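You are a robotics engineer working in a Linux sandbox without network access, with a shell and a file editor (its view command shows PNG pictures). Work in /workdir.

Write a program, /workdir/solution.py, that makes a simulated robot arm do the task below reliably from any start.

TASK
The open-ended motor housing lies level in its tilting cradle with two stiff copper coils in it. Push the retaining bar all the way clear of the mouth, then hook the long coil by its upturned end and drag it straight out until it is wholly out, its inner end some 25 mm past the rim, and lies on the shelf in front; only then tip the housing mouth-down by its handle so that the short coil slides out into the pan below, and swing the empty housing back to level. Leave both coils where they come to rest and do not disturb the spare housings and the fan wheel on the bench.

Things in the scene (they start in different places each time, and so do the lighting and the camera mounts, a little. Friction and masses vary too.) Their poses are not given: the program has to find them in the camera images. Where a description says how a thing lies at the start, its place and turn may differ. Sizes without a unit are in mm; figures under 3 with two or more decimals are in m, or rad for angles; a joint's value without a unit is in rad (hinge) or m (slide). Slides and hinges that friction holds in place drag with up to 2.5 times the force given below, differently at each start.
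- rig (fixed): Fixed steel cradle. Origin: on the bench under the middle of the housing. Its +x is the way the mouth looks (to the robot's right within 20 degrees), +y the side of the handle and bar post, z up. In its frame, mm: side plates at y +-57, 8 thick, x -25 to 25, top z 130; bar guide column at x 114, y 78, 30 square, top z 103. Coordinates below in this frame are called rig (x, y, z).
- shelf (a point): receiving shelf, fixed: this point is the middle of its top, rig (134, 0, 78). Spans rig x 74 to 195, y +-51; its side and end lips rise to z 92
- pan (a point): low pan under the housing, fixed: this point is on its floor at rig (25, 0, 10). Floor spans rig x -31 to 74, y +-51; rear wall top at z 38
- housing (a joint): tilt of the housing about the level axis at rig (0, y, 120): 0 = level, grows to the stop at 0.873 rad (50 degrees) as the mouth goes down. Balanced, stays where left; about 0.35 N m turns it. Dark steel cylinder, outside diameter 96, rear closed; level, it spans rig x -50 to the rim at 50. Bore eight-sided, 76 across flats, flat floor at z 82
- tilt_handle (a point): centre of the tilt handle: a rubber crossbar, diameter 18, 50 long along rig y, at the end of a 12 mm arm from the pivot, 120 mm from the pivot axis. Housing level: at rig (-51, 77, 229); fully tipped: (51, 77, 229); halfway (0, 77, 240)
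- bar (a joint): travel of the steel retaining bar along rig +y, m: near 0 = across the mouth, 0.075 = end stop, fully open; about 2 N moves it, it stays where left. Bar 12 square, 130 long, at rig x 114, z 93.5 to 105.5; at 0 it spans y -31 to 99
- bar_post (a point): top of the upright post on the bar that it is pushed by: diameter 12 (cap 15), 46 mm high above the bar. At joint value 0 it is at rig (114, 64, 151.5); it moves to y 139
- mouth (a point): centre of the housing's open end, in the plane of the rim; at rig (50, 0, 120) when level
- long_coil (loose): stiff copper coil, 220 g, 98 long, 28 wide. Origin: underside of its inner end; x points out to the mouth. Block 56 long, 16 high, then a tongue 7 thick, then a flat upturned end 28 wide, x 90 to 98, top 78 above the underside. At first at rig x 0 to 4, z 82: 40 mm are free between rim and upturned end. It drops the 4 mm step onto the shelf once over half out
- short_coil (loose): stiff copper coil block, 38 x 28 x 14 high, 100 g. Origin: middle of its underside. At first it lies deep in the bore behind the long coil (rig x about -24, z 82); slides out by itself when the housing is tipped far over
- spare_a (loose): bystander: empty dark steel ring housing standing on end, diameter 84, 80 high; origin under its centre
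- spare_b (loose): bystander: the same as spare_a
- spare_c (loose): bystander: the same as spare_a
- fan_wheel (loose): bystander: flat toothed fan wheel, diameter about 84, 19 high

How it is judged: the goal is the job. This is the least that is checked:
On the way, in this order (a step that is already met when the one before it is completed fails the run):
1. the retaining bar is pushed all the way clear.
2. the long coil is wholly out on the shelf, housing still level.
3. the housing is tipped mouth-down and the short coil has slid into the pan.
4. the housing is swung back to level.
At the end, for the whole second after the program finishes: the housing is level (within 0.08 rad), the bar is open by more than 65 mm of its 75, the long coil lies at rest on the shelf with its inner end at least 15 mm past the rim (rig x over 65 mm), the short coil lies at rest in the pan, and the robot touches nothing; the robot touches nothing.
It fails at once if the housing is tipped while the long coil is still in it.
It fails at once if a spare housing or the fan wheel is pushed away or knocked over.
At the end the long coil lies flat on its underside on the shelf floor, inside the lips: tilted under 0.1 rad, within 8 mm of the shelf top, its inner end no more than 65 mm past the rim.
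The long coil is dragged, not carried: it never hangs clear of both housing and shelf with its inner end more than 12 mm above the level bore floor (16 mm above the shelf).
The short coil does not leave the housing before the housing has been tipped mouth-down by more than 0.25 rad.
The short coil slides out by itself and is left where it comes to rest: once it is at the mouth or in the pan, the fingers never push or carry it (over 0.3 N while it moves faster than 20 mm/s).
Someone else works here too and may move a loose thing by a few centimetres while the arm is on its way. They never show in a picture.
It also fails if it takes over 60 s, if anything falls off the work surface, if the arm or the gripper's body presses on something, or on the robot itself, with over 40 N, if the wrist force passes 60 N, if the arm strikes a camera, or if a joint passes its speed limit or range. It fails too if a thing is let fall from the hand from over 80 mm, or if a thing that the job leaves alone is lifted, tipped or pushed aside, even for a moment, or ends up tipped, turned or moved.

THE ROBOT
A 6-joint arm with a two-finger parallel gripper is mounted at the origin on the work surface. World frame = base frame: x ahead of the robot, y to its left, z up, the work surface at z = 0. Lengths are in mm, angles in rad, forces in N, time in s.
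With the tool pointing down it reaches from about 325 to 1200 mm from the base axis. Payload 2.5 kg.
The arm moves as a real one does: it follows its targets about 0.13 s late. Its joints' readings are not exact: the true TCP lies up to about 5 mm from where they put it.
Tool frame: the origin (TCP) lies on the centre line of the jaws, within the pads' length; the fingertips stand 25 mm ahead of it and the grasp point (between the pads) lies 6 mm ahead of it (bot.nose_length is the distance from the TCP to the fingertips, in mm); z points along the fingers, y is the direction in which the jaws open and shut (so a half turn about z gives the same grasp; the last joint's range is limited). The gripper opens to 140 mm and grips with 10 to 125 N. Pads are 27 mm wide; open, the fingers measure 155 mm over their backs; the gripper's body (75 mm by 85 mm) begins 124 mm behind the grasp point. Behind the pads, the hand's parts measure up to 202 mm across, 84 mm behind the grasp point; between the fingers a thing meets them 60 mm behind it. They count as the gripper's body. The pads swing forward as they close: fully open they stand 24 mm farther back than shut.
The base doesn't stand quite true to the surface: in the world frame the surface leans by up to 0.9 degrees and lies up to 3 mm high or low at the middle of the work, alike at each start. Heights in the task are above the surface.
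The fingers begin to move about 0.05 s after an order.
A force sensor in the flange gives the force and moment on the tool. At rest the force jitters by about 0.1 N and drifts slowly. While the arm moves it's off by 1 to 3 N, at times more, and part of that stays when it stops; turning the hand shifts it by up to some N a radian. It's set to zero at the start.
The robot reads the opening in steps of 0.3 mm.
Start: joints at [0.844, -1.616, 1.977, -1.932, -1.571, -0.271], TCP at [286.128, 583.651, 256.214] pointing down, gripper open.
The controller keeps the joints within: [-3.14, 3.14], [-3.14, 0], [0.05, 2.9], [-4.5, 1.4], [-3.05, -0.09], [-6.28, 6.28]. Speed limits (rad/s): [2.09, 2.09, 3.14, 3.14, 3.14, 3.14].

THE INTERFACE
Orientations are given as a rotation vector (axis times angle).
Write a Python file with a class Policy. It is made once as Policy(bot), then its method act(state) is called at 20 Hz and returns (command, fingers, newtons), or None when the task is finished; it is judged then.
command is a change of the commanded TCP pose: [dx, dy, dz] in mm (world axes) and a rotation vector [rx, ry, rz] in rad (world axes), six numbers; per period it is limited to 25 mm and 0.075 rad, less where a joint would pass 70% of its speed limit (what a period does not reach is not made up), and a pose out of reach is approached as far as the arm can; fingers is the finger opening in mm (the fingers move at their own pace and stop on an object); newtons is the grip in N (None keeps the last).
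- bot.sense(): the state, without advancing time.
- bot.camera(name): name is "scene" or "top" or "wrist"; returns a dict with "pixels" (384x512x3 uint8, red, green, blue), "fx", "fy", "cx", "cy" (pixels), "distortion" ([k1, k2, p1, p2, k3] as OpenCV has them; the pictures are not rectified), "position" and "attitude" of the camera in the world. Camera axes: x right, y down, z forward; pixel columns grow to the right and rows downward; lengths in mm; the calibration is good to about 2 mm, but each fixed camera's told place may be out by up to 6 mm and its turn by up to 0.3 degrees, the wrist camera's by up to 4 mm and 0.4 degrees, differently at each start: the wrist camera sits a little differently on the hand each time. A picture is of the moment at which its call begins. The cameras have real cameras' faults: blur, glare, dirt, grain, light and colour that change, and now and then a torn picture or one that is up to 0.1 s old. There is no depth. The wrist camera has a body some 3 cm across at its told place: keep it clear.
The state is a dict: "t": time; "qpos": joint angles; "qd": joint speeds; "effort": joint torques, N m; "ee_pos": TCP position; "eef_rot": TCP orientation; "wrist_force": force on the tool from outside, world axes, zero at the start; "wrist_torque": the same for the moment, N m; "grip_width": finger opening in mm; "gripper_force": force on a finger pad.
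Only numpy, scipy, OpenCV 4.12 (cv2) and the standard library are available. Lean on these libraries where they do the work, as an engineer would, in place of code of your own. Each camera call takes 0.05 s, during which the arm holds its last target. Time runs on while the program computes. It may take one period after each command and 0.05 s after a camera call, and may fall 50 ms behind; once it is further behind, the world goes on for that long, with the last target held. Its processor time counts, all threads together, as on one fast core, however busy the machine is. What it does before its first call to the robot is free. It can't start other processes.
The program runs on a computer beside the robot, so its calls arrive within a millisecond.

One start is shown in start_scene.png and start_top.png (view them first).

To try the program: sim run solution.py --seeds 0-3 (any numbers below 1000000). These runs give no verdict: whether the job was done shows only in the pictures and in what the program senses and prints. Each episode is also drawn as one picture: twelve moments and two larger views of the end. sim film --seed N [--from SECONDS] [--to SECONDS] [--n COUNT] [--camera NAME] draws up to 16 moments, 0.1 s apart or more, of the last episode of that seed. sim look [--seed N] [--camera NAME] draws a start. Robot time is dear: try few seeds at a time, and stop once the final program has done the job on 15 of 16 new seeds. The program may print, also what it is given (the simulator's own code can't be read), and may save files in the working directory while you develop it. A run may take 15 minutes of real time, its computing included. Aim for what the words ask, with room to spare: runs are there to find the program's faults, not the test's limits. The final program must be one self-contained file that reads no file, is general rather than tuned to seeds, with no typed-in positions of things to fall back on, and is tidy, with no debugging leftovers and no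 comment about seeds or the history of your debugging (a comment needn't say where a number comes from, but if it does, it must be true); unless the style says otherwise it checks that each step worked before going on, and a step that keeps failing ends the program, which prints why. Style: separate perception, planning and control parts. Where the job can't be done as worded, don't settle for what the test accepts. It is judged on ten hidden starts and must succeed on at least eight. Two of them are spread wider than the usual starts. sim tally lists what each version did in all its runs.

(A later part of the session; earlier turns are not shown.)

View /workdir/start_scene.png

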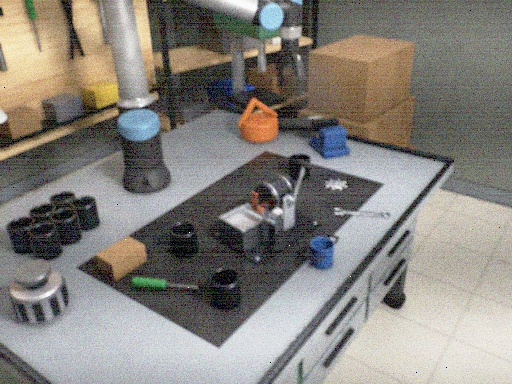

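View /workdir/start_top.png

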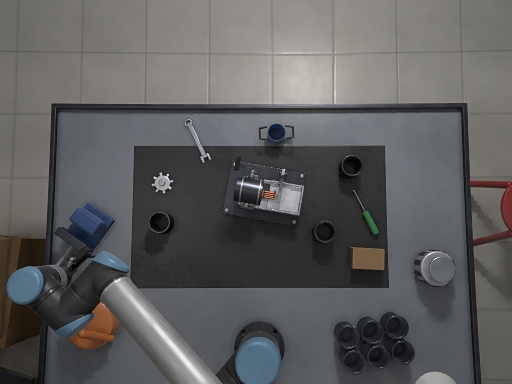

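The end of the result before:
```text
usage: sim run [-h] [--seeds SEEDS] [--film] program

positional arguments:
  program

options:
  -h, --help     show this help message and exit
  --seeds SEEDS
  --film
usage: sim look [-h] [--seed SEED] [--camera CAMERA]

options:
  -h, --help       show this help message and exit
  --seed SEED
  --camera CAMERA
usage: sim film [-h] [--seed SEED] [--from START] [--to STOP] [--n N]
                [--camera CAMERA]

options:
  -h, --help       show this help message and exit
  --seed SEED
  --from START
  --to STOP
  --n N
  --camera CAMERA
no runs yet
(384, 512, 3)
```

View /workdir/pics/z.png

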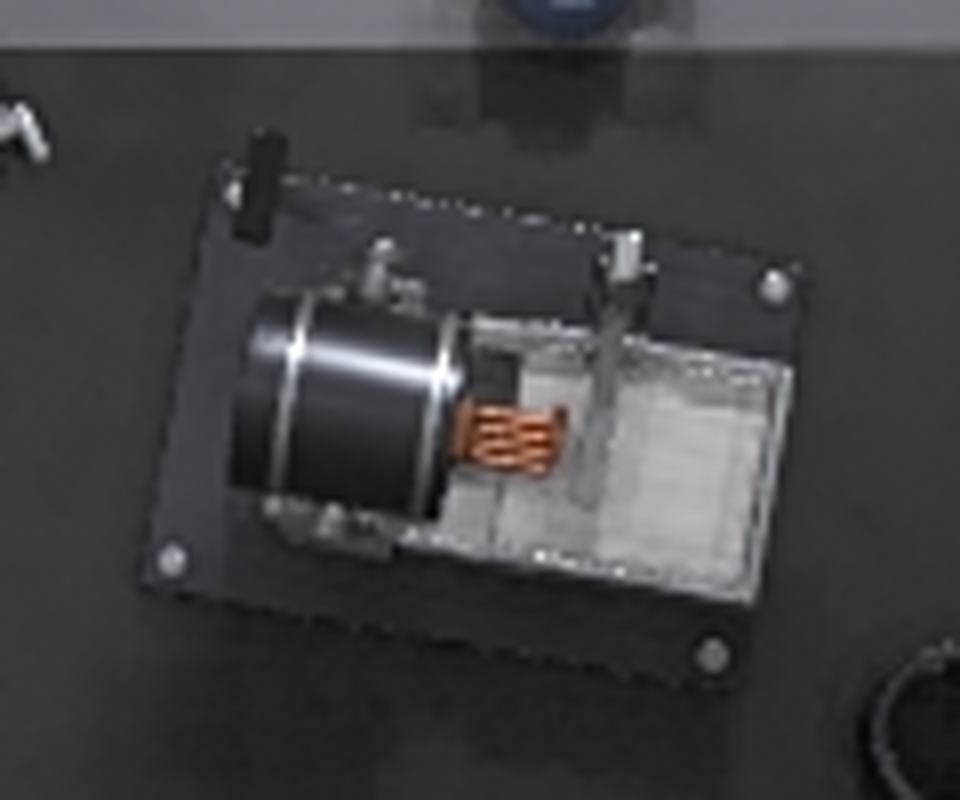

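```bash
cd /workdir; for s in 0 1 2 3 4 5; do sim look --seed $s --camera top; done; sim look --seed 0 --camera wrist; ls pics
```

```text
picture: /workdir/pics/look_1.png
picture: /workdir/pics/look_2.png
picture: /workdir/pics/look_3.png
picture: /workdir/pics/look_4.png
picture: /workdir/pics/look_5.png
picture: /workdir/pics/look_6.png
picture: /workdir/pics/look_7.png
look_1.png
look_2.png
look_3.png
look_4.png
look_5.png
look_6.png
look_7.png
z.png
```

```bash
cd /workdir; python3 -c "
import cv2,numpy as np
a=[cv2.imread(f'pics/look_{i}.png') for i in range(1,8)];print([x.shape for x in a])
cv2.imwrite('pics/z.png',np.vstack([np.hstack(a[:3]),np.hstack(a[3:6])]))"
```

View /workdir/pics/z.png

View /workdir/pics/look_7.png

```text
[(384, 512, 3), (384, 512, 3), (384, 512, 3), (384, 512, 3), (384, 512, 3), (384, 512, 3), (384, 512, 3)]
```

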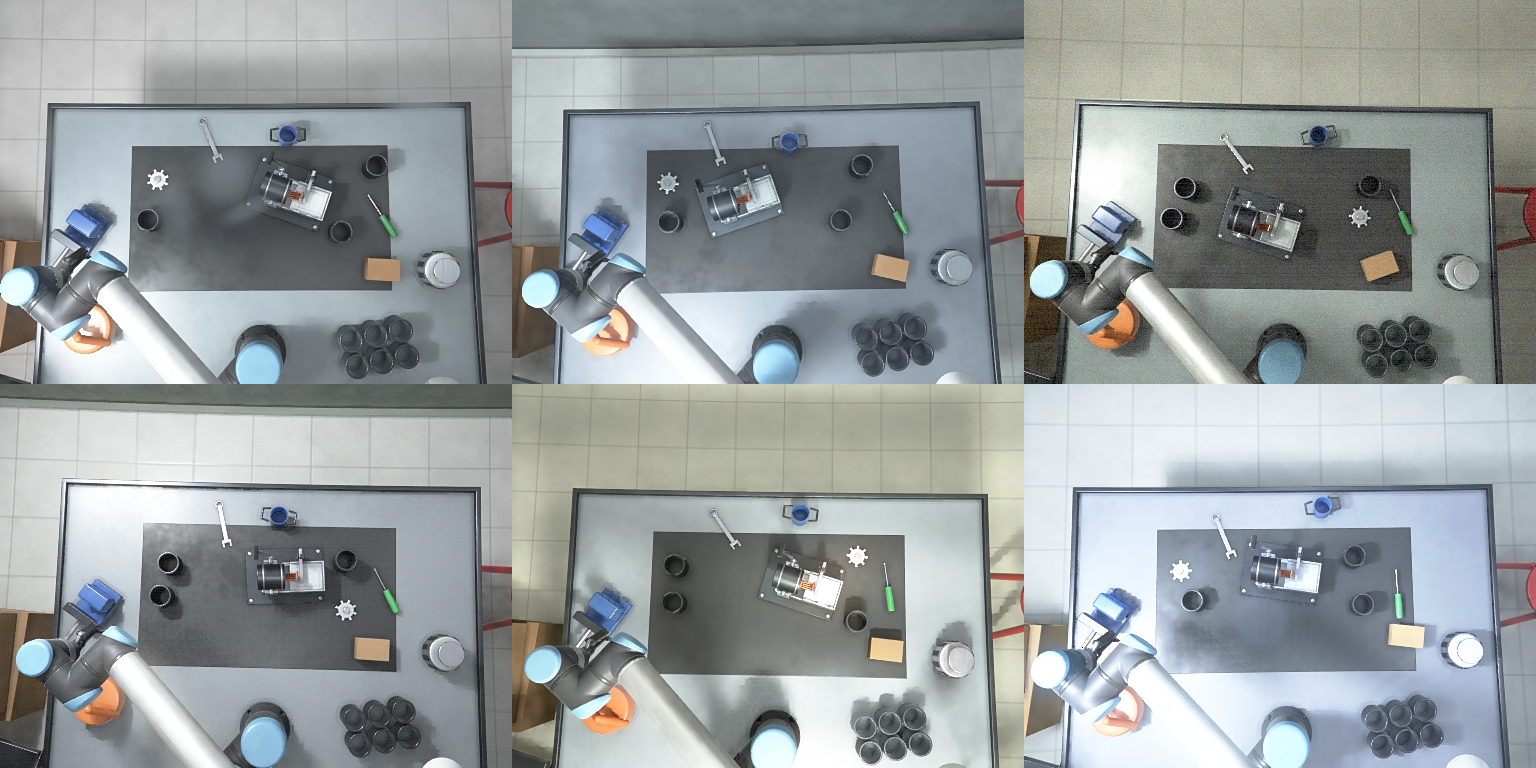

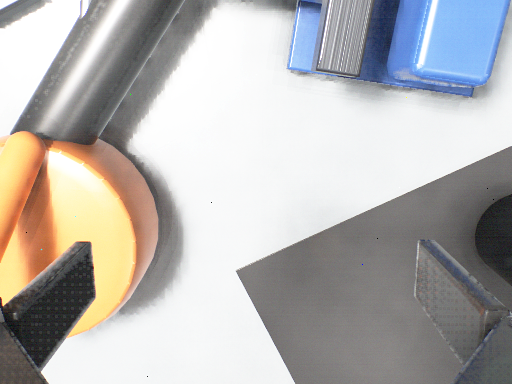

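```bash
cd /workdir; mkdir -p dev data; cat > dev/probe0.py <<'E'
import numpy as np, pickle, time
class Policy:
    def __init__(s,bot): s.bot=bot
    def act(s,st):
        d={n:s.bot.camera(n) for n in ('top','scene','wrist')}
        d['top2']=s.bot.camera('top');d['top3']=s.bot.camera('top')
        d['st']=st
        print(st, s.bot.nose_length, [a for a in dir(s.bot) if a[0]!='_'])
        for n in ('top','scene','wrist'): print(n,{k:v for k,v in d[n].items() if k!='pixels'})
        pickle.dump(d,open(f'/workdir/data/p0_{time.time():.3f}.pkl','wb'))
        return None
E
sim run dev/probe0.py --seeds 0-1; ls data
```

```text
seed 0: ran (1.55 s)
  peaks (forces smoothed over 0.04 s; joint_speed as a share of its limit): {'wrist_N': 0.04, 'joint_speed': 0.0}
  printed:
    {'t': 0.0, 'qpos': array([ 0.84399881, -1.61630041,  1.97740207, -1.93189959, -1.57080033,
           -0.27100306]), 'qd': array([ 2.01260461e-04, -9.00592459e-05, -4.88904135e-04, -4.71667514e-04,
           -4.15213131e-04, -8.97545664e-06]), 'effort': array([ 7.86872639e-01, -4.13809799e+01, -4.45267689e+01, -4.25480870e+00,
            1.92223470e-02,  2.15488897e-03]), 'ee_pos': array([286.12765957, 583.6499932 , 256.21246495]), 'eef_rot': array([2.66588960e+00, 1.66211183e+00, 4.18315442e-06]), 'wrist_force': array([0., 0., 0.]), 'wrist_torque': array([-3.59308362e-05, -5.05558344e-04,  3.05817500e-04]), 'gripper_force': 0.0, 'grip_width': 140.08499999999998} 25.0 ['MotionError', 'camera', 'nose_length', 'sense']
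    top {'fx': 480.40000000000003, 'fy': 480.40000000000003, 'cx': 265.58000000000004, 'cy': 195.02, 'distortion': array([0.0734, 0.    , 0.    , 0.    , 0.    ]), 'position': array([ 360.34651782,  -19.31670824, 1859.16148638]), 'attitude': array([-2.15084127,  2.16667895, -0.13248307])}
    scene {'fx': 493.3333333333333, 'fy': 493.3333333333333, 'cx': 255.5, 'cy': 191.5, 'distortion': array([0., 0., 0., 0., 0.]), 'position': array([ 1336.985923  , -1130.28468409,   944.2773172 ]), 'attitude': array([-2.01656732, -0.64763272,  0.35357027])}
    wrist {'fx': 485.28000000000003, 'fy': 485.28000000000003, 'cx': 262.46, 'cy': 194.38, 'distortion': array([0.0331, 0.    , 0.    , 0.    , 0.    ]), 'position': array([325.68255597, 653.69219268, 455.74941882]), 'attitude': array([ 2.8288481 , -0.65657461, -0.07973448])}
seed 1: ran (1.55 s)
  peaks (forces smoothed over 0.04 s; joint_speed as a share of its limit): {'wrist_N': 0.04, 'joint_speed': 0.0}
  printed:
    {'t': 0.0, 'qpos': array([ 0.84400026, -1.61629908,  1.97740006, -1.93190102, -1.57079993,
           -0.27099924]), 'qd': array([-0.00020398,  0.00019561, -0.00040247, -0.00025216,  0.00071244,
            0.00050234]), 'effort': array([ 7.87992947e-01, -4.13877544e+01, -4.45242120e+01, -4.25404149e+00,
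            2.49311874e-02,  4.89933723e-03]), 'ee_pos': array([286.12782001, 583.65174271, 256.2131269 ]), 'eef_rot': array([2.66589242e+00, 1.66210918e+00, 7.21231026e-06]), 'wrist_force': array([0., 0., 0.]), 'wrist_torque': array([0.00585971, 0.00390625, 0.002208  ]), 'gripper_force': 0.0, 'grip_width': 140.08499999999998} 25.0 ['MotionError', 'camera', 'nose_length', 'sense']
    top {'fx': 480.40000000000003, 'fy': 480.40000000000003, 'cx': 265.58000000000004, 'cy': 195.02, 'distortion': array([0.0734, 0.    , 0.    , 0.    , 0.    ]), 'position': array([ 342.53008318,   -8.75243218, 1879.96313484]), 'attitude': array([-2.13149269,  2.17529137, -0.13363793])}
    scene {'fx': 493.3333333333333, 'fy': 493.3333333333333, 'cx': 255.5, 'cy': 191.5, 'distortion': array([0., 0., 0., 0., 0.]), 'position': array([ 1340.34818616, -1151.68328971,   905.93993249]), 'attitude': array([-1.99210072, -0.63799777,  0.34959688])}
    wrist {'fx': 485.28000000000003, 'fy': 485.28000000000003, 'cx': 262.46, 'cy': 194.38, 'distortion': array([0.0331, 0.    , 0.    , 0.    , 0.    ]), 'position': array([325.68484589, 653.6907756 , 455.74824603]), 'attitude': array([ 2.8288481 , -0.65657461, -0.07973448])}
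2 run
p0_1799219613.675.pkl
p0_1799219613.755.pkl
```

```bash
cd /workdir; cat > dev/a.py <<'E'
import pickle,glob,numpy as np,cv2
from scipy.spatial.transform import Rotation as R
np.set_printoptions(precision=3,suppress=True)
for f in sorted(glob.glob('data/p0*')):
    d=pickle.load(open(f,'rb'));st=d['st'];T=R.from_rotvec(st['eef_rot']);w=d['wrist']
    print(T.as_matrix());print(T.inv().apply(w['position']-st['ee_pos']));print((T.inv()*R.from_rotvec(w['attitude'])).as_matrix())
    c=d['top'];im=c['pixels'].astype(float)
    K=np.array([[c['fx'],0,c['cx']],[0,c['fy'],c['cy']],[0,0,1]])
    m=(im[...,0]-im[...,1]>40)&(im[...,0]-im[...,2]>50);m[:,:170]=0;m[:,345:]=0
    v,u=np.nonzero(m);p=np.array([u.mean(),v.mean()]);n=cv2.undistortPoints(p[None,None],K,c['distortion']).ravel()
    r=R.from_rotvec(c['attitude']).apply([*n,1]);print(p,c['position']+r*(90-c['position'][2])/r[2])
E
python3 dev/a.py
```

```text
[[ 0.44   0.898  0.   ]
 [ 0.898 -0.44  -0.   ]
 [ 0.     0.    -1.   ]]
[  80.303    4.687 -199.537]
[[-0.    -0.971 -0.24 ]
 [ 1.    -0.     0.   ]
 [-0.    -0.24   0.971]]
[295.476 194.889] [ 576.84  -132.145   90.   ]
[[ 0.44   0.898  0.   ]
 [ 0.898 -0.44   0.   ]
 [ 0.     0.    -1.   ]]
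[  80.301    4.69  -199.535]
[[-0.    -0.971 -0.24 ]
 [ 1.    -0.     0.   ]
 [-0.    -0.24   0.971]]
[231.909 198.212] [563.243 122.554  90.   ]
```

```bash
cd /workdir; cat > dev/probe1.py <<'E'
import numpy as np, pickle, time, cv2
from scipy.spatial.transform import Rotation as R
def down(yaw): return R.from_euler('z',yaw)*R.from_euler('x',np.pi)
class Policy:
    def __init__(s,bot): s.bot=bot; s.g=s.run(); s.log=[]; s.w=140
    def act(s,st):
        s.st=st
        return next(s.g,None)
    def move(s,p,r,v=300):
        p=np.array(p,float);p0,r0=s.p,s.r;dr=(r*r0.inv()).as_rotvec()
        n=int(max(np.linalg.norm(p-p0)/v,np.linalg.norm(dr)/0.8,0.3)*1.5*20)
        for i in range(1,n+1):
            u=i/n;u=u*u*(3-2*u);pn=p0+u*(p-p0);rn=R.from_rotvec(u*dr)*r0
            c=np.r_[pn-s.p,(rn*s.r.inv()).as_rotvec()];s.p,s.r=pn,rn
            yield c,s.w,20
        for i in range(8): yield np.zeros(6),s.w,20
        print(round(s.st['t'],2),s.st['ee_pos']-s.p,(R.from_rotvec(s.st['eef_rot'])*s.r.inv()).as_rotvec(),s.st['wrist_force'],s.st['grip_width'])
    def snap(s,n): s.log.append((n,s.bot.camera(n),s.st))
    def run(s):
        s.p=s.st['ee_pos'].copy();s.r=R.from_rotvec(s.st['eef_rot'])
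        s.snap('top');c=s.log[-1][1];im=c['pixels'].astype(float)
        K=np.array([[c['fx'],0,c['cx']],[0,c['fy'],c['cy']],[0,0,1]])
        m=(im[...,0]-im[...,1]>40)&(im[...,0]-im[...,2]>50);m[:,:170]=0;m[:,345:]=0
        v,u=np.nonzero(m);p=np.array([np.median(u),np.median(v)]);n=cv2.undistortPoints(p[None,None],K,c['distortion']).ravel()
        r=R.from_rotvec(c['attitude']).apply([*n,1]);q=c['position']+r*(90-c['position'][2])/r[2]
        yield from s.move(s.p+[0,0,90],s.r)
        for d,yaw,w in (((0,0,340),0,140),((-60,0,290),0,140),((-60,-100,290),0,30),((0,-80,290),-1.57,0),((0,0,290),-0.8,0)):
            s.w=w
            yield from s.move([q[0]+d[0],q[1]+d[1],d[2]],down(yaw));s.snap('wrist');s.snap('scene')
        if q[1]<0:
          for yaw,w in ((-0.8,0),(-0.8,35),(0.77,0)):
            s.w=w
            yield from s.move([880,-600,470],down(yaw));s.snap('scene');s.snap('wrist')
        pickle.dump(s.log,open(f'/workdir/data/p1_{time.time():.3f}.pkl','wb'))
E
sim run dev/probe1.py --seeds 0-1; python3 -c "
import pickle,glob,cv2,numpy as np
for k,f in enumerate(sorted(glob.glob('data/p1*'))):
    L=pickle.load(open(f,'rb'))
    w=[c['pixels'][...,::-1] for n,c,s in L if n=='wrist'][:5]+[[c['pixels'][...,::-1] for n,c,s in L if n=='scene'][0]]
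    cv2.imwrite(f'pics/w{k}.png',np.vstack([np.hstack(w[:3]),np.hstack(w[3:])]))
    if k==0: cv2.imwrite('pics/g.png',np.hstack([c['pixels'][...,::-1] for n,c,s in L if n=='scene'][5:]))
"
```

View /workdir/pics/w0.png

View /workdir/pics/g.png

```text
seed 0: ran (21.55 s)
  peaks (forces smoothed over 0.04 s; joint_speed as a share of its limit): {'wrist_N': 2.21, 'joint_speed': 0.3}
  printed:
    0.9 [ 0.01475248  0.01846725 -0.0304338 ] [ 7.61344827e-05 -6.62588830e-05 -2.99133853e-06] [-0.02500722  0.45552821 -0.41839756] 140.08499999999998
    5.15 [-0.00338127  0.00696375 -0.00498548] [3.99266888e-06 5.36955292e-06 7.70984891e-06] [ 5.3948879  -5.07501435 -0.60624905] 140.08499999999998
    6.1 [0.03355784 0.0048561  0.04123627] [ 2.02362182e-06  3.16339020e-06 -2.38119043e-05] [ 6.27794187 -5.08957504 -0.11444307] 140.08499999999998
    7.1 [-0.00348458  0.04408372 -0.01397497] [ 1.73764361e-05  1.95194750e-05 -7.03435532e-05] [ 5.5554774  -4.75651814 -0.18637619] 29.998
    10.5 [-0.00161998  0.00122963 -0.00172583] [-1.61261733e-06  2.31093030e-06  5.16374716e-05] [ 4.46150124e-01 -1.50289529e+01 -5.60669419e-03] 0.0
    12.4 [ 0.00142367 -0.0028484   0.00128429] [ 2.11744339e-07 -4.27191859e-06 -1.00066532e-04] [  4.76137652 -11.39225927  -0.08816033] 0.0
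    15.8 [-0.00480621  0.00587198 -0.02400356] [ 5.74955878e-06  4.85453290e-06 -6.36915737e-06] [  5.26941093 -11.16150354  -0.60089649] 0.0
    16.75 [5.93282800e-06 3.39023063e-03 1.40122287e-03] [-4.26382845e-06 -3.32789008e-06 -1.95718932e-06] [  5.10955879 -10.93312072  -0.52181842] 35.092
    20.15 [-0.00059209  0.00427954  0.00059681] [ 7.71179468e-07 -2.40011283e-06 -5.65867587e-05] [ 2.28046017 -0.52326131 -0.11331327] 0.0
seed 1: ran (12.65 s)
  peaks (forces smoothed over 0.04 s; joint_speed as a share of its limit): {'wrist_N': 2.21, 'joint_speed': 0.27}
  printed:
    0.9 [ 0.01331094  0.0155049  -0.03293725] [ 7.03527801e-05 -6.43204801e-05  2.86434120e-06] [-0.15501094  0.52729819 -0.63002304] 140.08499999999998
    4.0 [-0.0040148   0.00629137 -0.00404728] [4.68881770e-07 6.34504846e-06 2.38736118e-05] [-5.66269927  0.80538752 -0.48923573] 140.08499999999998
    4.95 [0.03105454 0.00409748 0.04115059] [6.05689191e-07 5.24556349e-06 4.12919868e-06] [-4.8645075  -0.31427235  0.51132262] 140.08499999999998
    5.95 [ 0.00532576  0.04169539 -0.00209157] [ 1.04216975e-06  2.34029694e-06 -8.60994042e-05] [-5.64900189  0.13488679 -0.10082452] 29.998
    9.35 [-0.00021718  0.00022813  0.00016506] [-5.62714762e-07 -1.61889107e-06  5.69656359e-05] [-7.86301372  6.40763606 -0.07400442] 0.0
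    11.25 [-0.00097323 -0.00392704 -0.00209786] [ 1.69382599e-06  1.90731903e-06 -9.40619416e-05] [-7.738564    2.69837937 -0.28281854] 0.0
seed 0 drawn, picture: /workdir/pics/film_4_0.png
seed 1 drawn, picture: /workdir/pics/film_4_1.png
2 run
Traceback (most recent call last):
  File "<string>", line 7, in <module>
    if k==0: cv2.imwrite('pics/g.png',np.hstack([c['pixels'][...,::-1] for n,c,s in L if n=='scene'][5:]))
                                      ~~~~~~~~~^^^^^^^^^^^^^^^^^^^^^^^^^^^^^^^^^^^^^^^^^^^^^^^^^^^^^^^^^^
ValueError: need at least one array to concatenate
```

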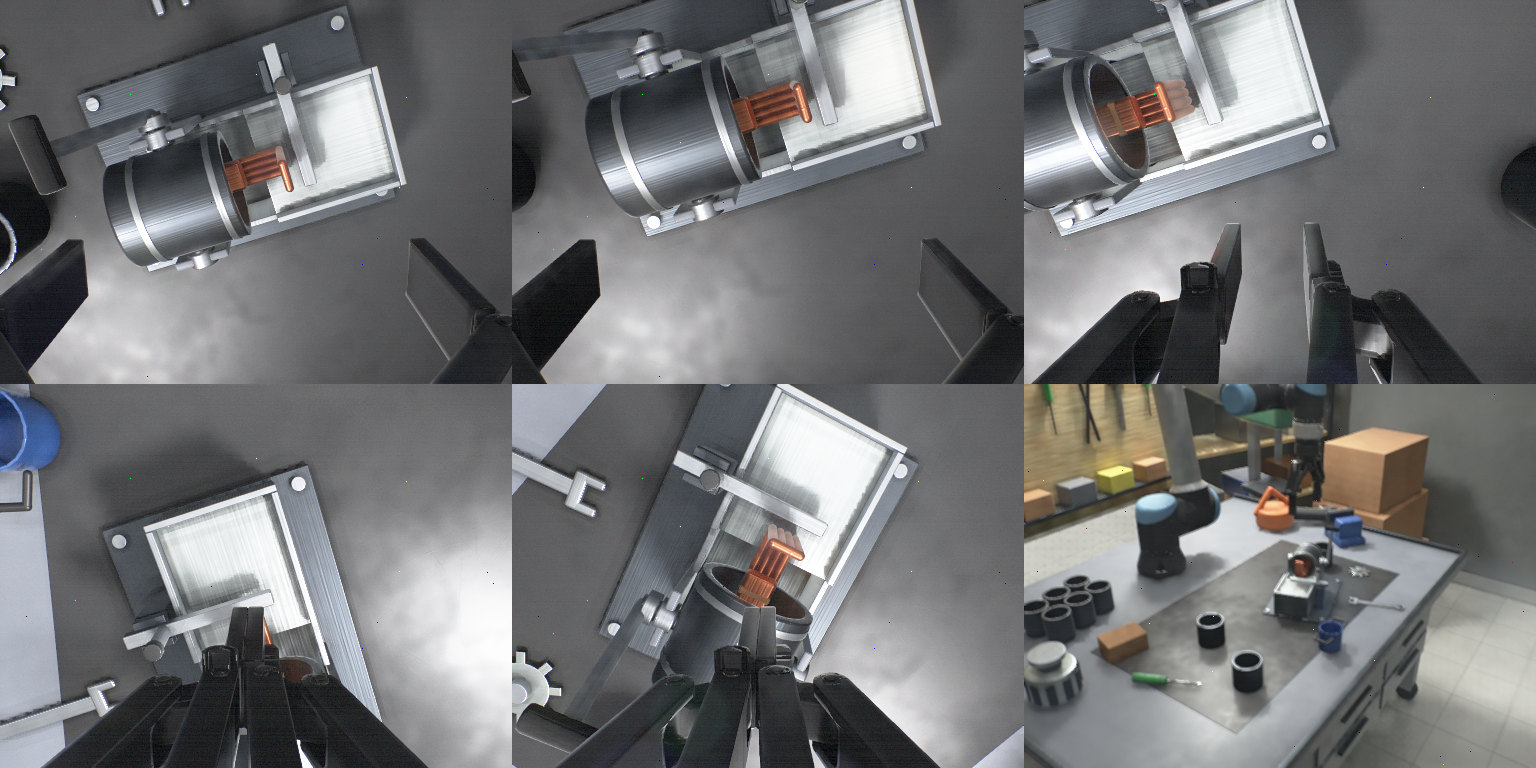

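```text
The path /workdir/pics/g.png does not exist. Please provide a valid path.
```

```bash
cd /workdir; python3 -c "
import pickle,glob,cv2,numpy as np
f=sorted(glob.glob('data/p1*'))[1]
L=pickle.load(open(f,'rb'))
w=[c['pixels'][...,::-1] for n,c,s in L if n=='wrist'][:5]+[[c['pixels'][...,::-1] for n,c,s in L if n=='scene'][0]]
cv2.imwrite(f'pics/w1.png',np.vstack([np.hstack(w[:3]),np.hstack(w[3:])]))
cv2.imwrite('pics/g.png',np.hstack([c['pixels'][...,::-1] for n,c,s in L if n=='scene'][5:]))
"
```

View /workdir/pics/w1.png

View /workdir/pics/g.png

View /workdir/pics/film_4_0.png

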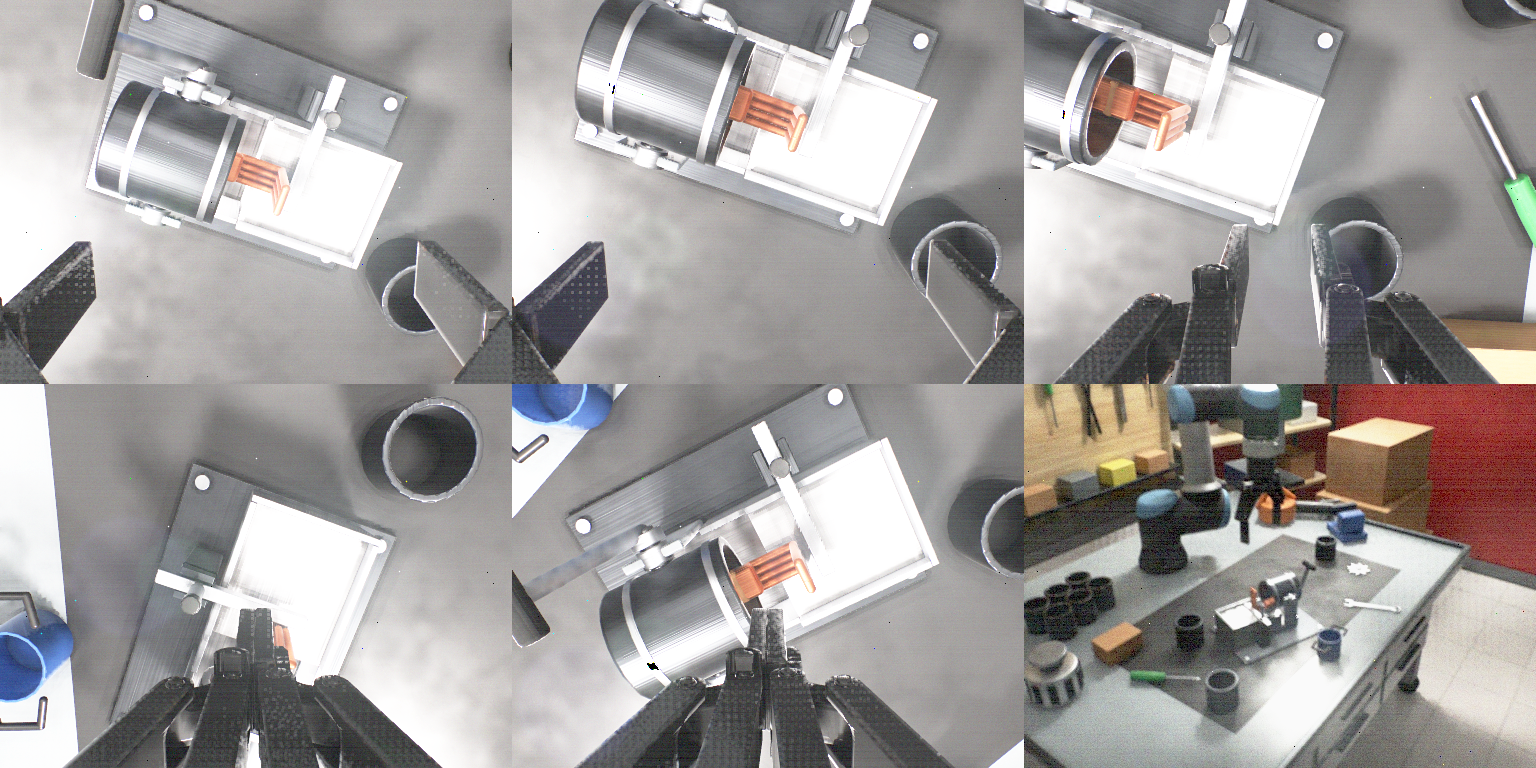

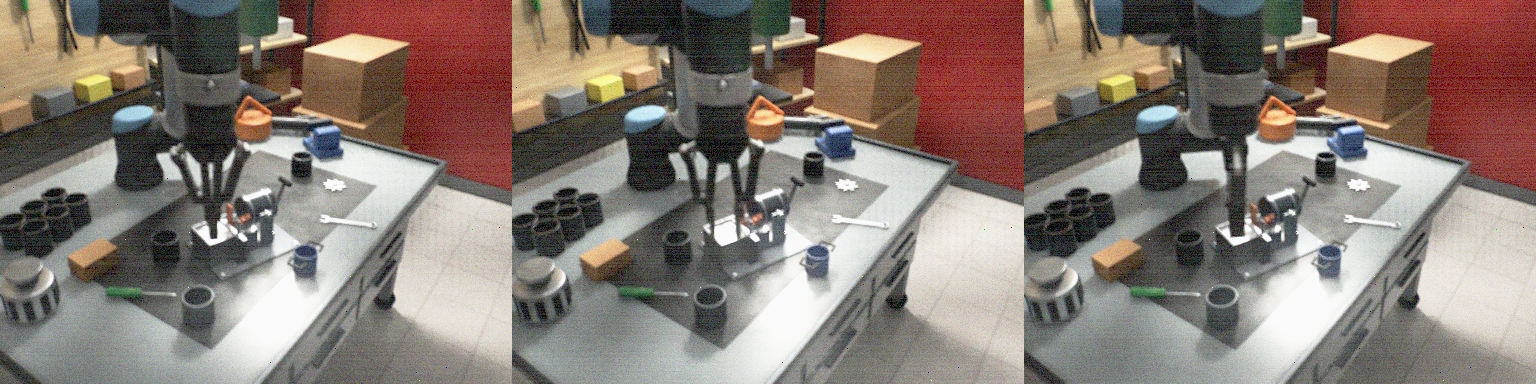

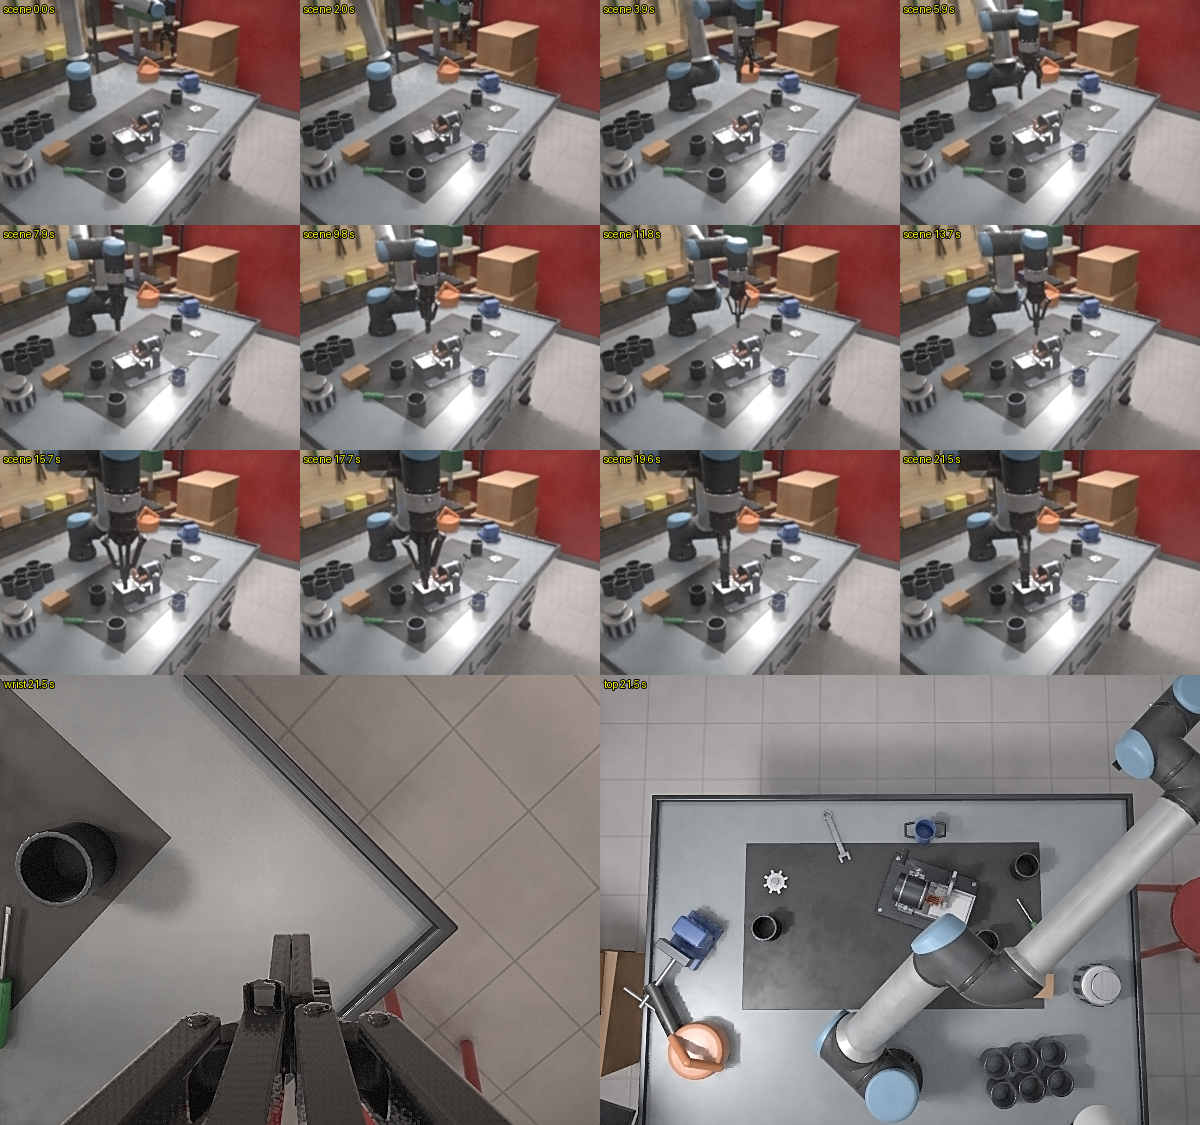

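```bash
cd /workdir; python3 -c "
import pickle,glob,cv2,numpy as np
f=sorted(glob.glob('data/p1*'))[0]
L=pickle.load(open(f,'rb'))
w=[c['pixels'][...,::-1] for n,c,s in L if n=='wrist']
cv2.imwrite('pics/a.png',cv2.resize(w[0][:300],None,fx=3,fy=3,interpolation=cv2.INTER_CUBIC))
cv2.imwrite('pics/b.png',cv2.resize(w[2],None,fx=3,fy=3,interpolation=cv2.INTER_CUBIC))
cv2.imwrite('pics/c.png',cv2.resize(w[4],None,fx=3,fy=3,interpolation=cv2.INTER_CUBIC))
"
```

View /workdir/pics/a.png

View /workdir/pics/b.png

View /workdir/pics/c.png

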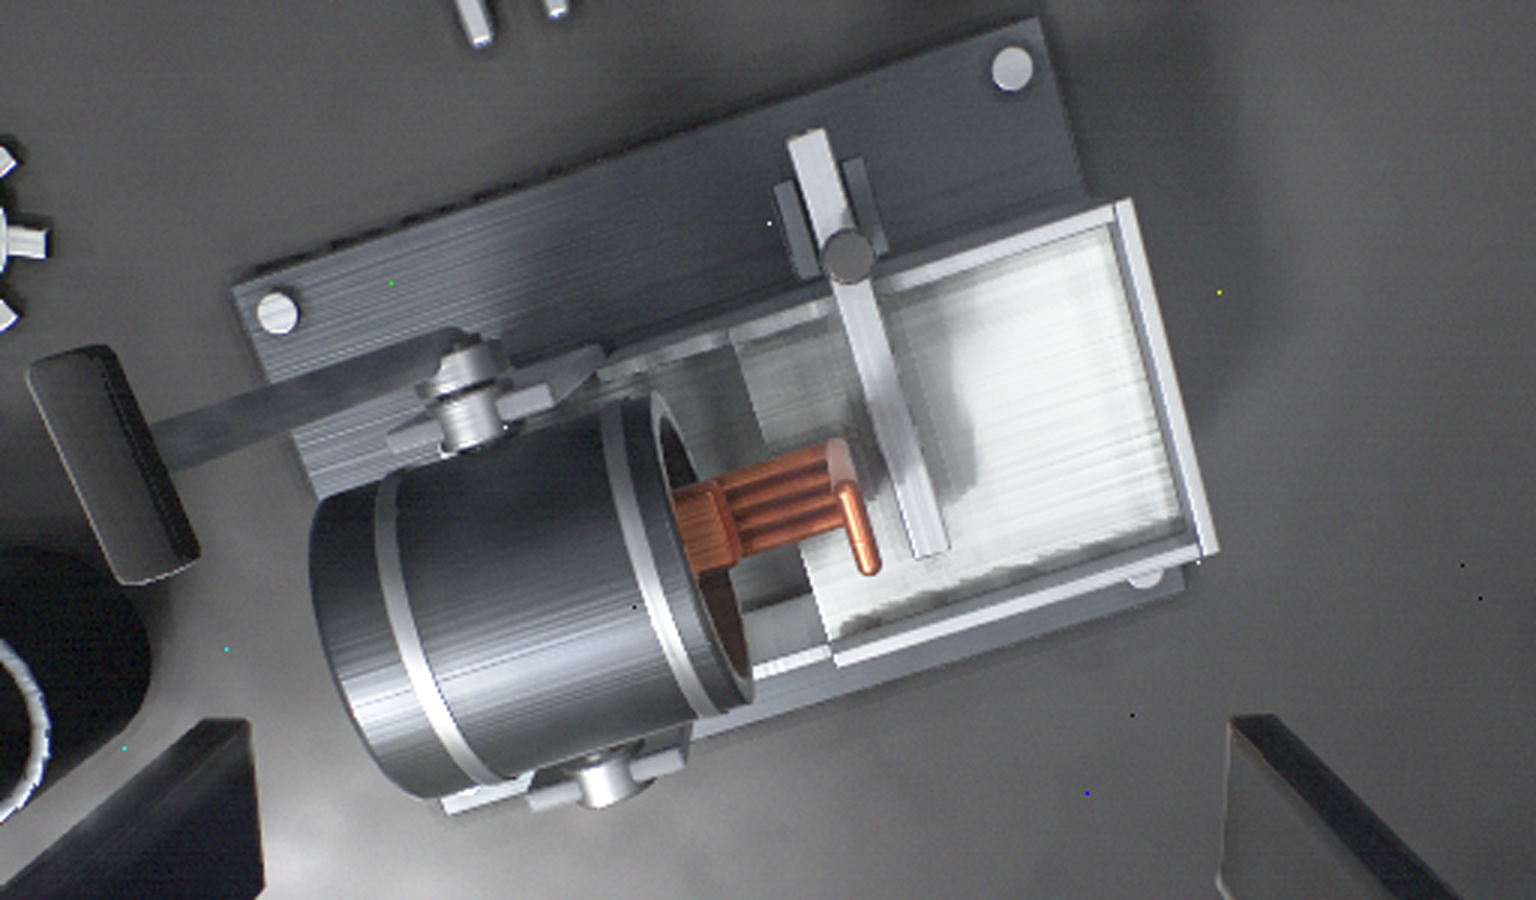

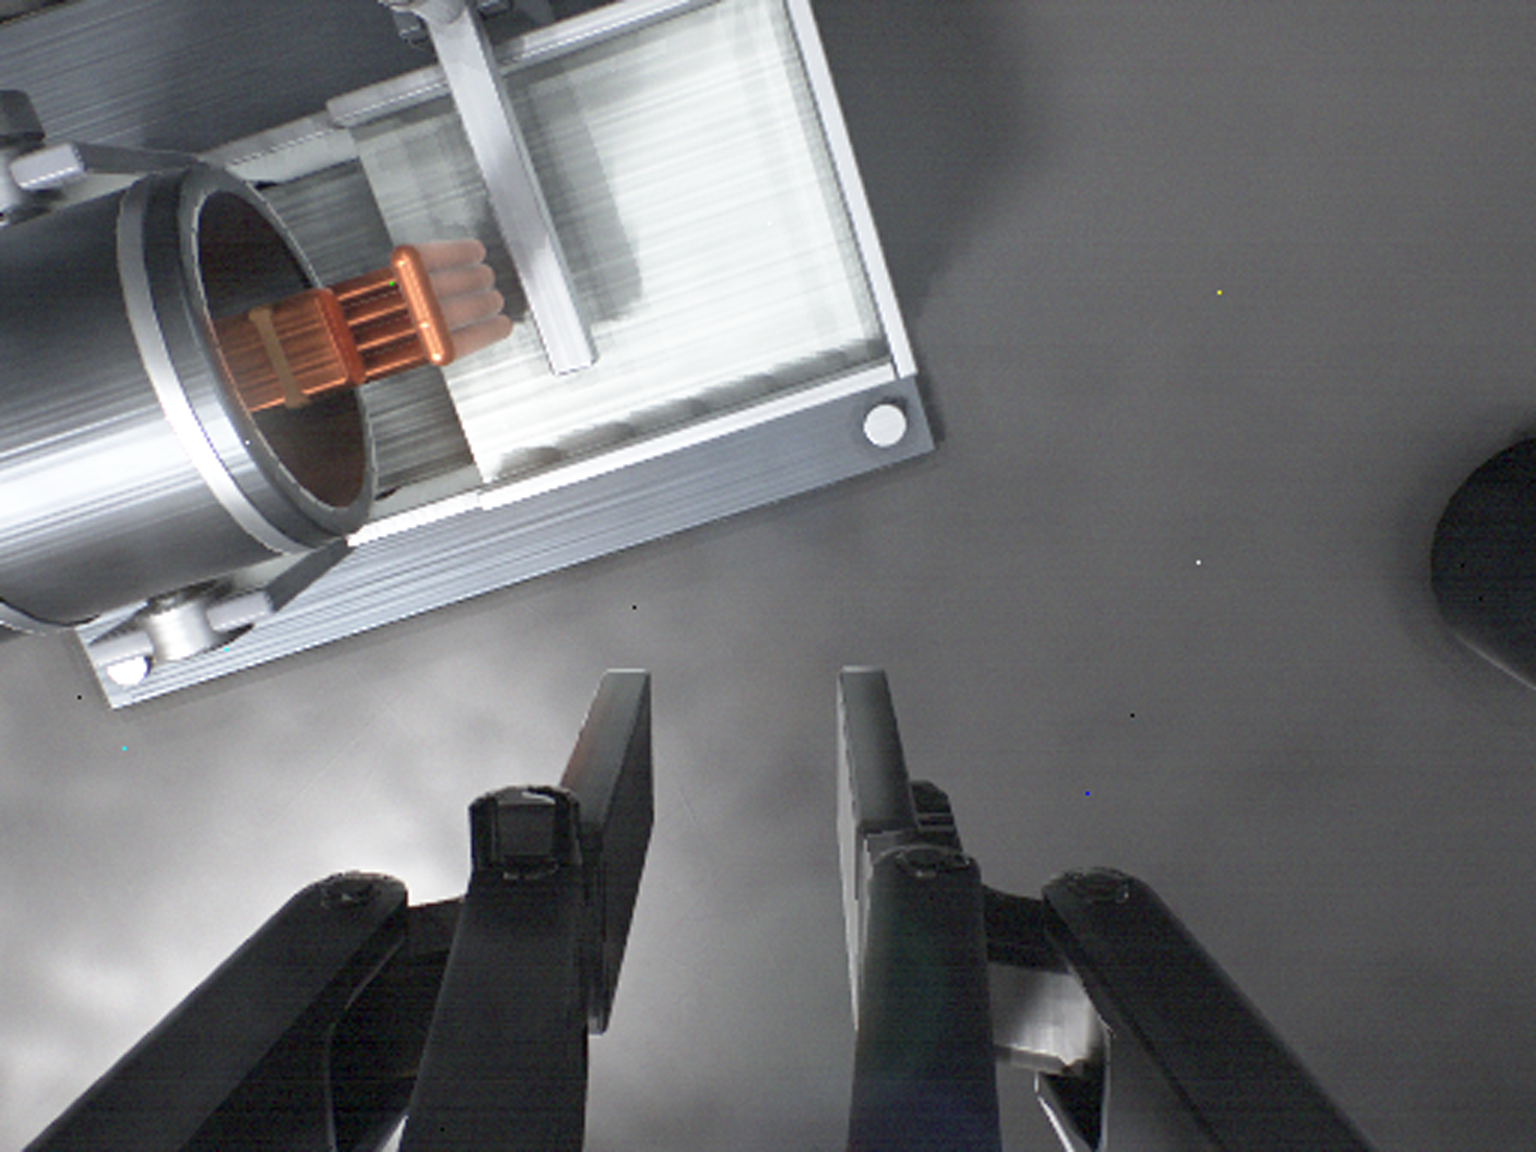

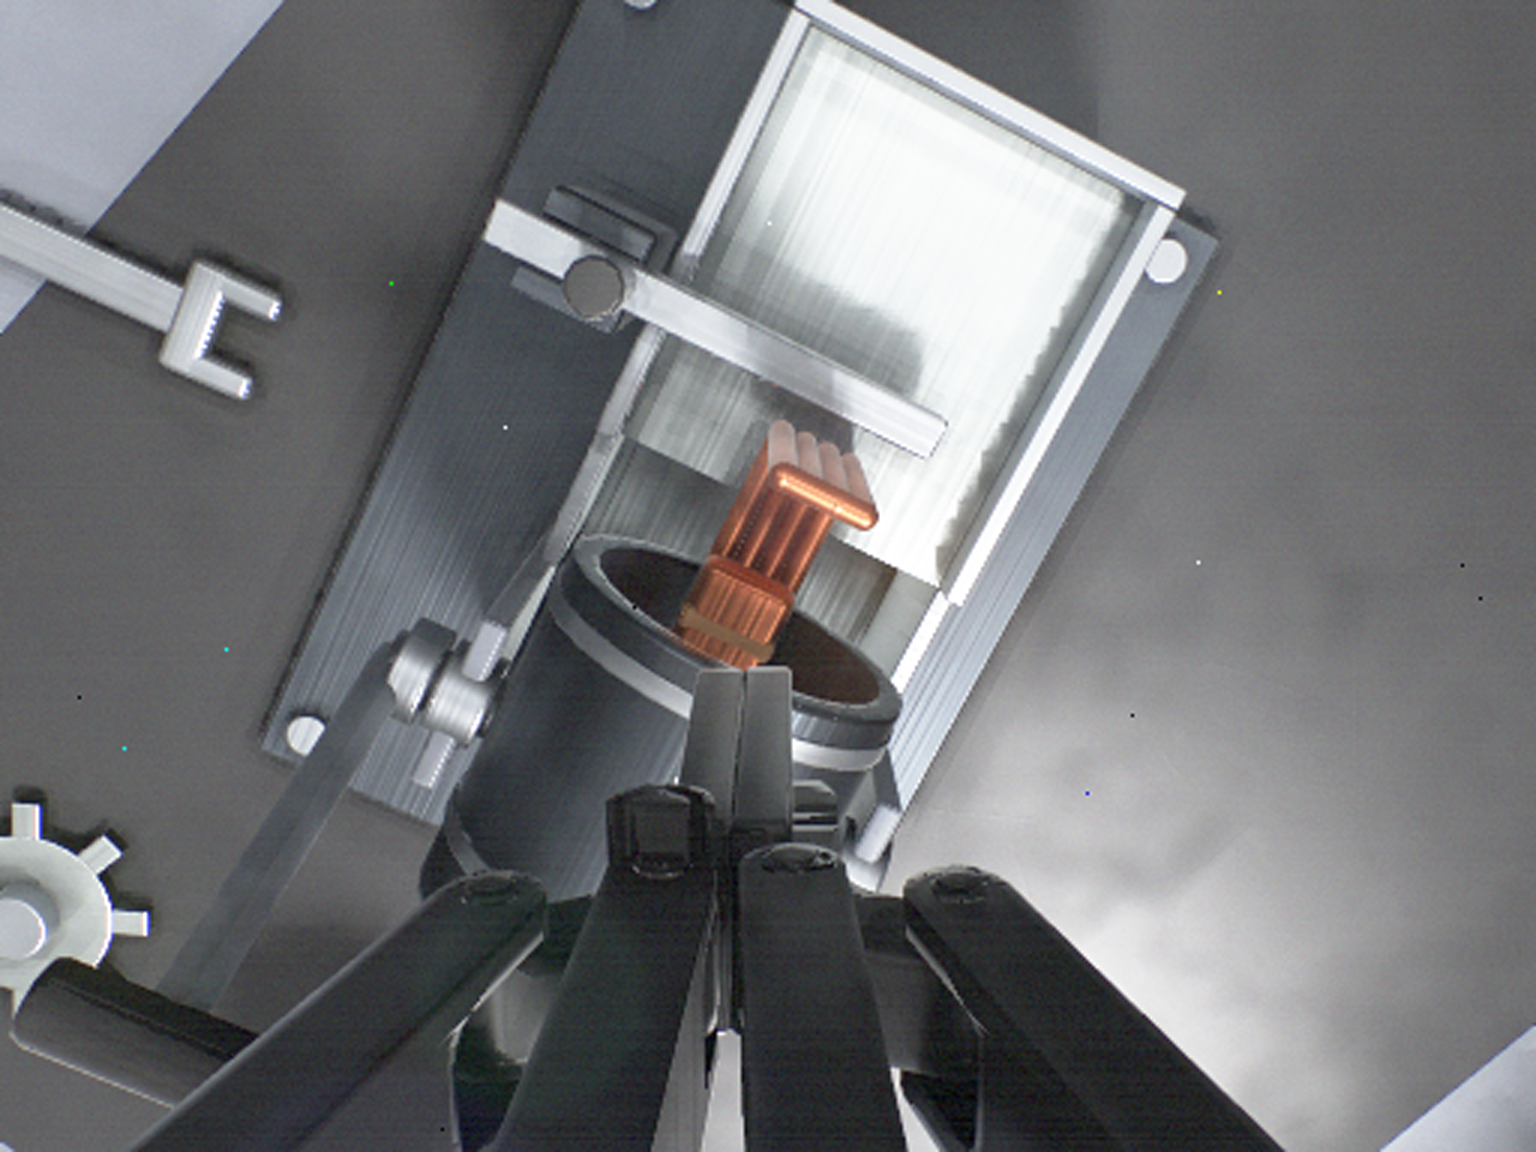

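```bash
cd /workdir; cat > dev/ba.py <<'E'
import pickle,glob,numpy as np,cv2
from scipy.spatial.transform import Rotation as R
from scipy.optimize import least_squares
np.set_printoptions(precision=2,suppress=True)
L=pickle.load(open(sorted(glob.glob('data/p1*'))[0],'rb'))
W=[(c,s) for n,c,s in L if n=='wrist']
names=dict(px0=-70,px1=200,py0=-70,py1=110,pz=8,bx0=-60,bx1=190,by0=-60,by1=100,bz=12,sx=199,sy=55,bar=0,b1=35,b0=-30,br=49,cx=2,cy=0,rim=50,tilt=0)
def pts(g):
    h=np.array([-120*np.sin(.4363-g['tilt']),77,120+120*np.cos(.4363-g['tilt'])])
    return [
(0,(g['px0'],g['py1'],g['pz']),(234,288)),(0,(g['px1'],g['py1'],g['pz']),(1037,17)),(0,(g['px1'],g['py0'],g['pz']),(1185,589)),(0,(g['px0'],g['py0'],g['pz']),(447,814)),
(0,(g['bx0'],g['by1'],g['bz']),(278,313)),(0,(g['bx1'],g['by1'],g['bz']),(1012,68)),
(0,(g['sx'],g['sy'],92),(1131,198)),(0,(g['sx'],-g['sy'],92),(1219,551)),(0,(74,-g['sy'],92),(837,666)),
(0,(114,64+g['bar'],151.5),(849,256)),(0,(108,99+g['bar'],105.5),(788,140)),(0,(120,99+g['bar'],105.5),(824,128)),(0,(108,-31+g['bar'],105.5),(916,558)),(0,(120,-31+g['bar'],105.5),(948,549)),
(0,h,(112,464)),(0,(g['cx']+94,g['cy'],156),(859,527)),
(2,(g['px1'],g['py0'],g['pz']),(935,448)),(2,(g['px0'],g['py0'],g['pz']),(113,709)),(2,(g['bx1'],g['by0'],g['bz']),(884,425)),(2,(g['bx0'],g['by0'],g['bz']),(126,666)),
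(2,(g['sx'],-g['sy'],92),(916,373)),(2,(74,-g['sy'],92),(482,509)),(2,(74,g['sy'],92),(327,102)),(2,(108,-31+g['bar'],105.5),(556,374)),(2,(120,-31+g['bar'],105.5),(594,364)),(2,(g['cx']+94,g['cy'],156),(423,305)),
(4,(g['px1'],g['py0'],g['pz']),(1219,238)),(4,(g['px0'],g['py1'],g['pz']),(262,748)),(4,(g['bx1'],g['by0'],g['bz']),(1165,260)),(4,(g['bx0'],g['by1'],g['bz']),(305,735)),
(4,(g['sx'],-g['sy'],92),(1186,193)),(4,(74,-g['sy'],92),(962,605)),(4,(114,64+g['bar'],151.5),(594,287)),(4,(108,99+g['bar'],105.5),(484,238)),(4,(120,99+g['bar'],105.5),(499,199)),(4,(108,-31+g['bar'],105.5),(929,458)),(4,(120,-31+g['bar'],105.5),(947,424)),(4,(g['cx']+94,g['cy'],156),(825,498)),
]
def cam(x,i):
    c=W[i][0];Rc=R.from_rotvec(c['attitude'])
    return c,c['position']+Rc.apply(x[6:9]),Rc*R.from_rotvec(x[9:12])
def proj(x,i,Pw):
    c,p,Rc=cam(x,i);q=Rc.inv().apply(Pw-p);n=q[:2]/q[2];n=n*(1+c['distortion'][0]*(n@n))
    return n*c['fx']+[c['cx'],c['cy']]
def res(x):
    g=dict(zip(names,x[12:]));Rr=R.from_euler('xyz',x[3:6]);r=[]
    for i,P,uv in pts(g): r+=list((proj(x,i,Rr.apply(P)+x[:3])-((np.array(uv)+.5)/3-.5))/.5)
    return np.r_[r,x[6:9]/3,x[9:12]/.005,(x[12:]-list(names.values()))/100]
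s=least_squares(res,np.r_[540,190,0,0,0,-1.25,np.zeros(6),list(names.values())],x_scale='jac');x=s.x
print(x[:3],np.degrees(x[3:6]),x[6:9],np.degrees(x[9:12]),{k:round(float(v),2) for k,v in zip(names,x[12:])},s.fun[:76].std()*.5)
Rr=R.from_euler('xyz',x[3:6])
def ray(i,uv):
    c,p,Rc=cam(x,i);K=np.array([[c['fx'],0,c['cx']],[0,c['fy'],c['cy']],[0,0,1]])
    n=cv2.undistortPoints(((np.array(uv)+.5)/3-.5)[None,None],K,c['distortion']).ravel()
    return p,Rc.apply([*n,1])
def cyl(i,uv,r):
    p,d=ray(i,uv);p=Rr.inv().apply(p-x[:3])-[0,0,120];d=Rr.inv().apply(d)
    t=np.roots([d[1:]@d[1:],2*p[1:]@d[1:],p[1:]@p[1:]-r*r]).real.min();return p+t*d+[0,0,120]
def pl(i,uv,z):
    p,d=ray(i,uv);p=Rr.inv().apply(p-x[:3]);d=Rr.inv().apply(d);return p+d*(z-p[2])/d[2]
for uv in [(385,620),(406,615),(637,600),(657,595),(320,630),(684,560)]: print(uv,cyl(0,uv,48.5))
for uv in [(152,380),(180,370),(212,360)]: print(uv,cyl(2,uv,48.5))
print('bolt',pl(2,(863,425),12),pl(2,(906,425),12));print('lip',pl(2,(480,491),92),pl(2,(897,378),92), pl(0,(1113,205),92))
print('plates',[pl(0,u,130) for u in [(386,432),(392,455),(546,384),(553,406),(527,793),(532,812),(681,749),(684,770)]])
for i,uvs in ((2,[(609,671),(650,671),(842,668),(883,668)]),(4,[(698,670),(745,669),(790,667)]),(0,[(203,719),(247,719),(1231,716),(1274,715)])):
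  st=W[i][1];T=R.from_rotvec(st['eef_rot'])
  for uv in uvs:
    p,d=ray(i,uv);p=T.inv().apply(p-st['ee_pos']);d=T.inv().apply(d);z=25 if i else 1;print(st['grip_width'],p+d*(z-p[2])/d[2])
st=W[4][1];T=R.from_rotvec(st['eef_rot'])
for uv in [(610,800),(620,790),(837,800),(455,885),(400,930),(1005,880),(1060,930)]:
    p,d=ray(4,uv);p=T.inv().apply(p-st['ee_pos']);d=T.inv().apply(d);print(uv,p+d*(13.5-p[0])/d[0],p+d*(17.5-p[0])/d[0])
E
python3 dev/ba.py
```

```text
[539.39 184.69  -1.21] [  0.68   0.16 -72.06] [2.56 0.92 0.23] [ 0.35 -0.02 -0.23] {'px0': -91.78, 'px1': 203.53, 'py0': -92.45, 'py1': 117.87, 'pz': 11.22, 'bx0': -76.84, 'bx1': 189.42, 'by0': -78.37, 'by1': 104.82, 'bz': 20.09, 'sx': 200.29, 'sy': 56.43, 'bar': 3.96, 'b1': 35.0, 'b0': -30.0, 'br': 49.0, 'cx': 0.73, 'cy': -0.36, 'rim': 50.0, 'tilt': -0.01} 0.6123482522028907
(385, 620) [-31.51  15.62 165.92]
(406, 615) [-25.69  15.23 166.05]
(637, 600) [ 34.36   0.92 168.49]
(657, 595) [ 39.82   0.6  168.5 ]
(320, 630) [-49.24  18.15 164.98]
(684, 560) [ 49.56   7.28 167.95]
(152, 380) [ 35.33   2.7  168.43]
(180, 370) [ 41.97   2.87 168.41]
(212, 360) [ 49.44   2.79 168.42]
bolt [182.69 -77.58  12.  ] [196.21 -81.93  12.  ]
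lip [ 75.06 -50.74  92.  ] [194.37 -56.14  92.  ] [195.4   55.46  92.  ]
plates [array([-23.59,  60.33, 130.  ]), array([-24.4 ,  53.73, 130.  ]), array([ 23.89,  59.35, 130.  ]), array([ 23.64,  52.96, 130.  ]), array([-23.61, -54.12, 130.  ]), array([-24.29, -60.33, 130.  ]), array([ 24.9 , -55.05, 130.  ]), array([ 23.61, -61.65, 130.  ])]
29.998 [ 10.74 -21.62  25.  ]
29.998 [ 10.76 -15.03  25.  ]
29.998 [11.37 15.86 25.  ]
29.998 [11.4  22.45 25.  ]
0.0 [10.95 -7.31 25.  ]
0.0 [11.15  0.26 25.  ]
0.0 [11.51  7.49 25.  ]
140.08499999999998 [ 10.69 -77.14   1.  ]
140.08499999999998 [ 10.7  -70.85   1.  ]
140.08499999999998 [11.67 71.14  1.  ]
140.08499999999998 [11.85 77.28  1.  ]
(610, 800) [ 13.5  -13.98 -36.57] [ 17.5  -12.69 -46.47]
(620, 790) [ 13.5  -13.15 -33.36] [ 17.5  -11.92 -43.46]
(837, 800) [ 13.5   13.1  -36.34] [ 17.5   12.75 -46.26]
(455, 885) [ 13.5  -27.2  -59.85] [ 17.5  -25.11 -68.34]
(400, 930) [ 13.5  -30.27 -69.83] [ 17.5  -27.99 -77.71]
(1005, 880) [ 13.5   30.01 -58.24] [ 17.5   28.62 -66.83]
(1060, 930) [ 13.5   33.73 -69.41] [ 17.5   32.12 -77.32]
```

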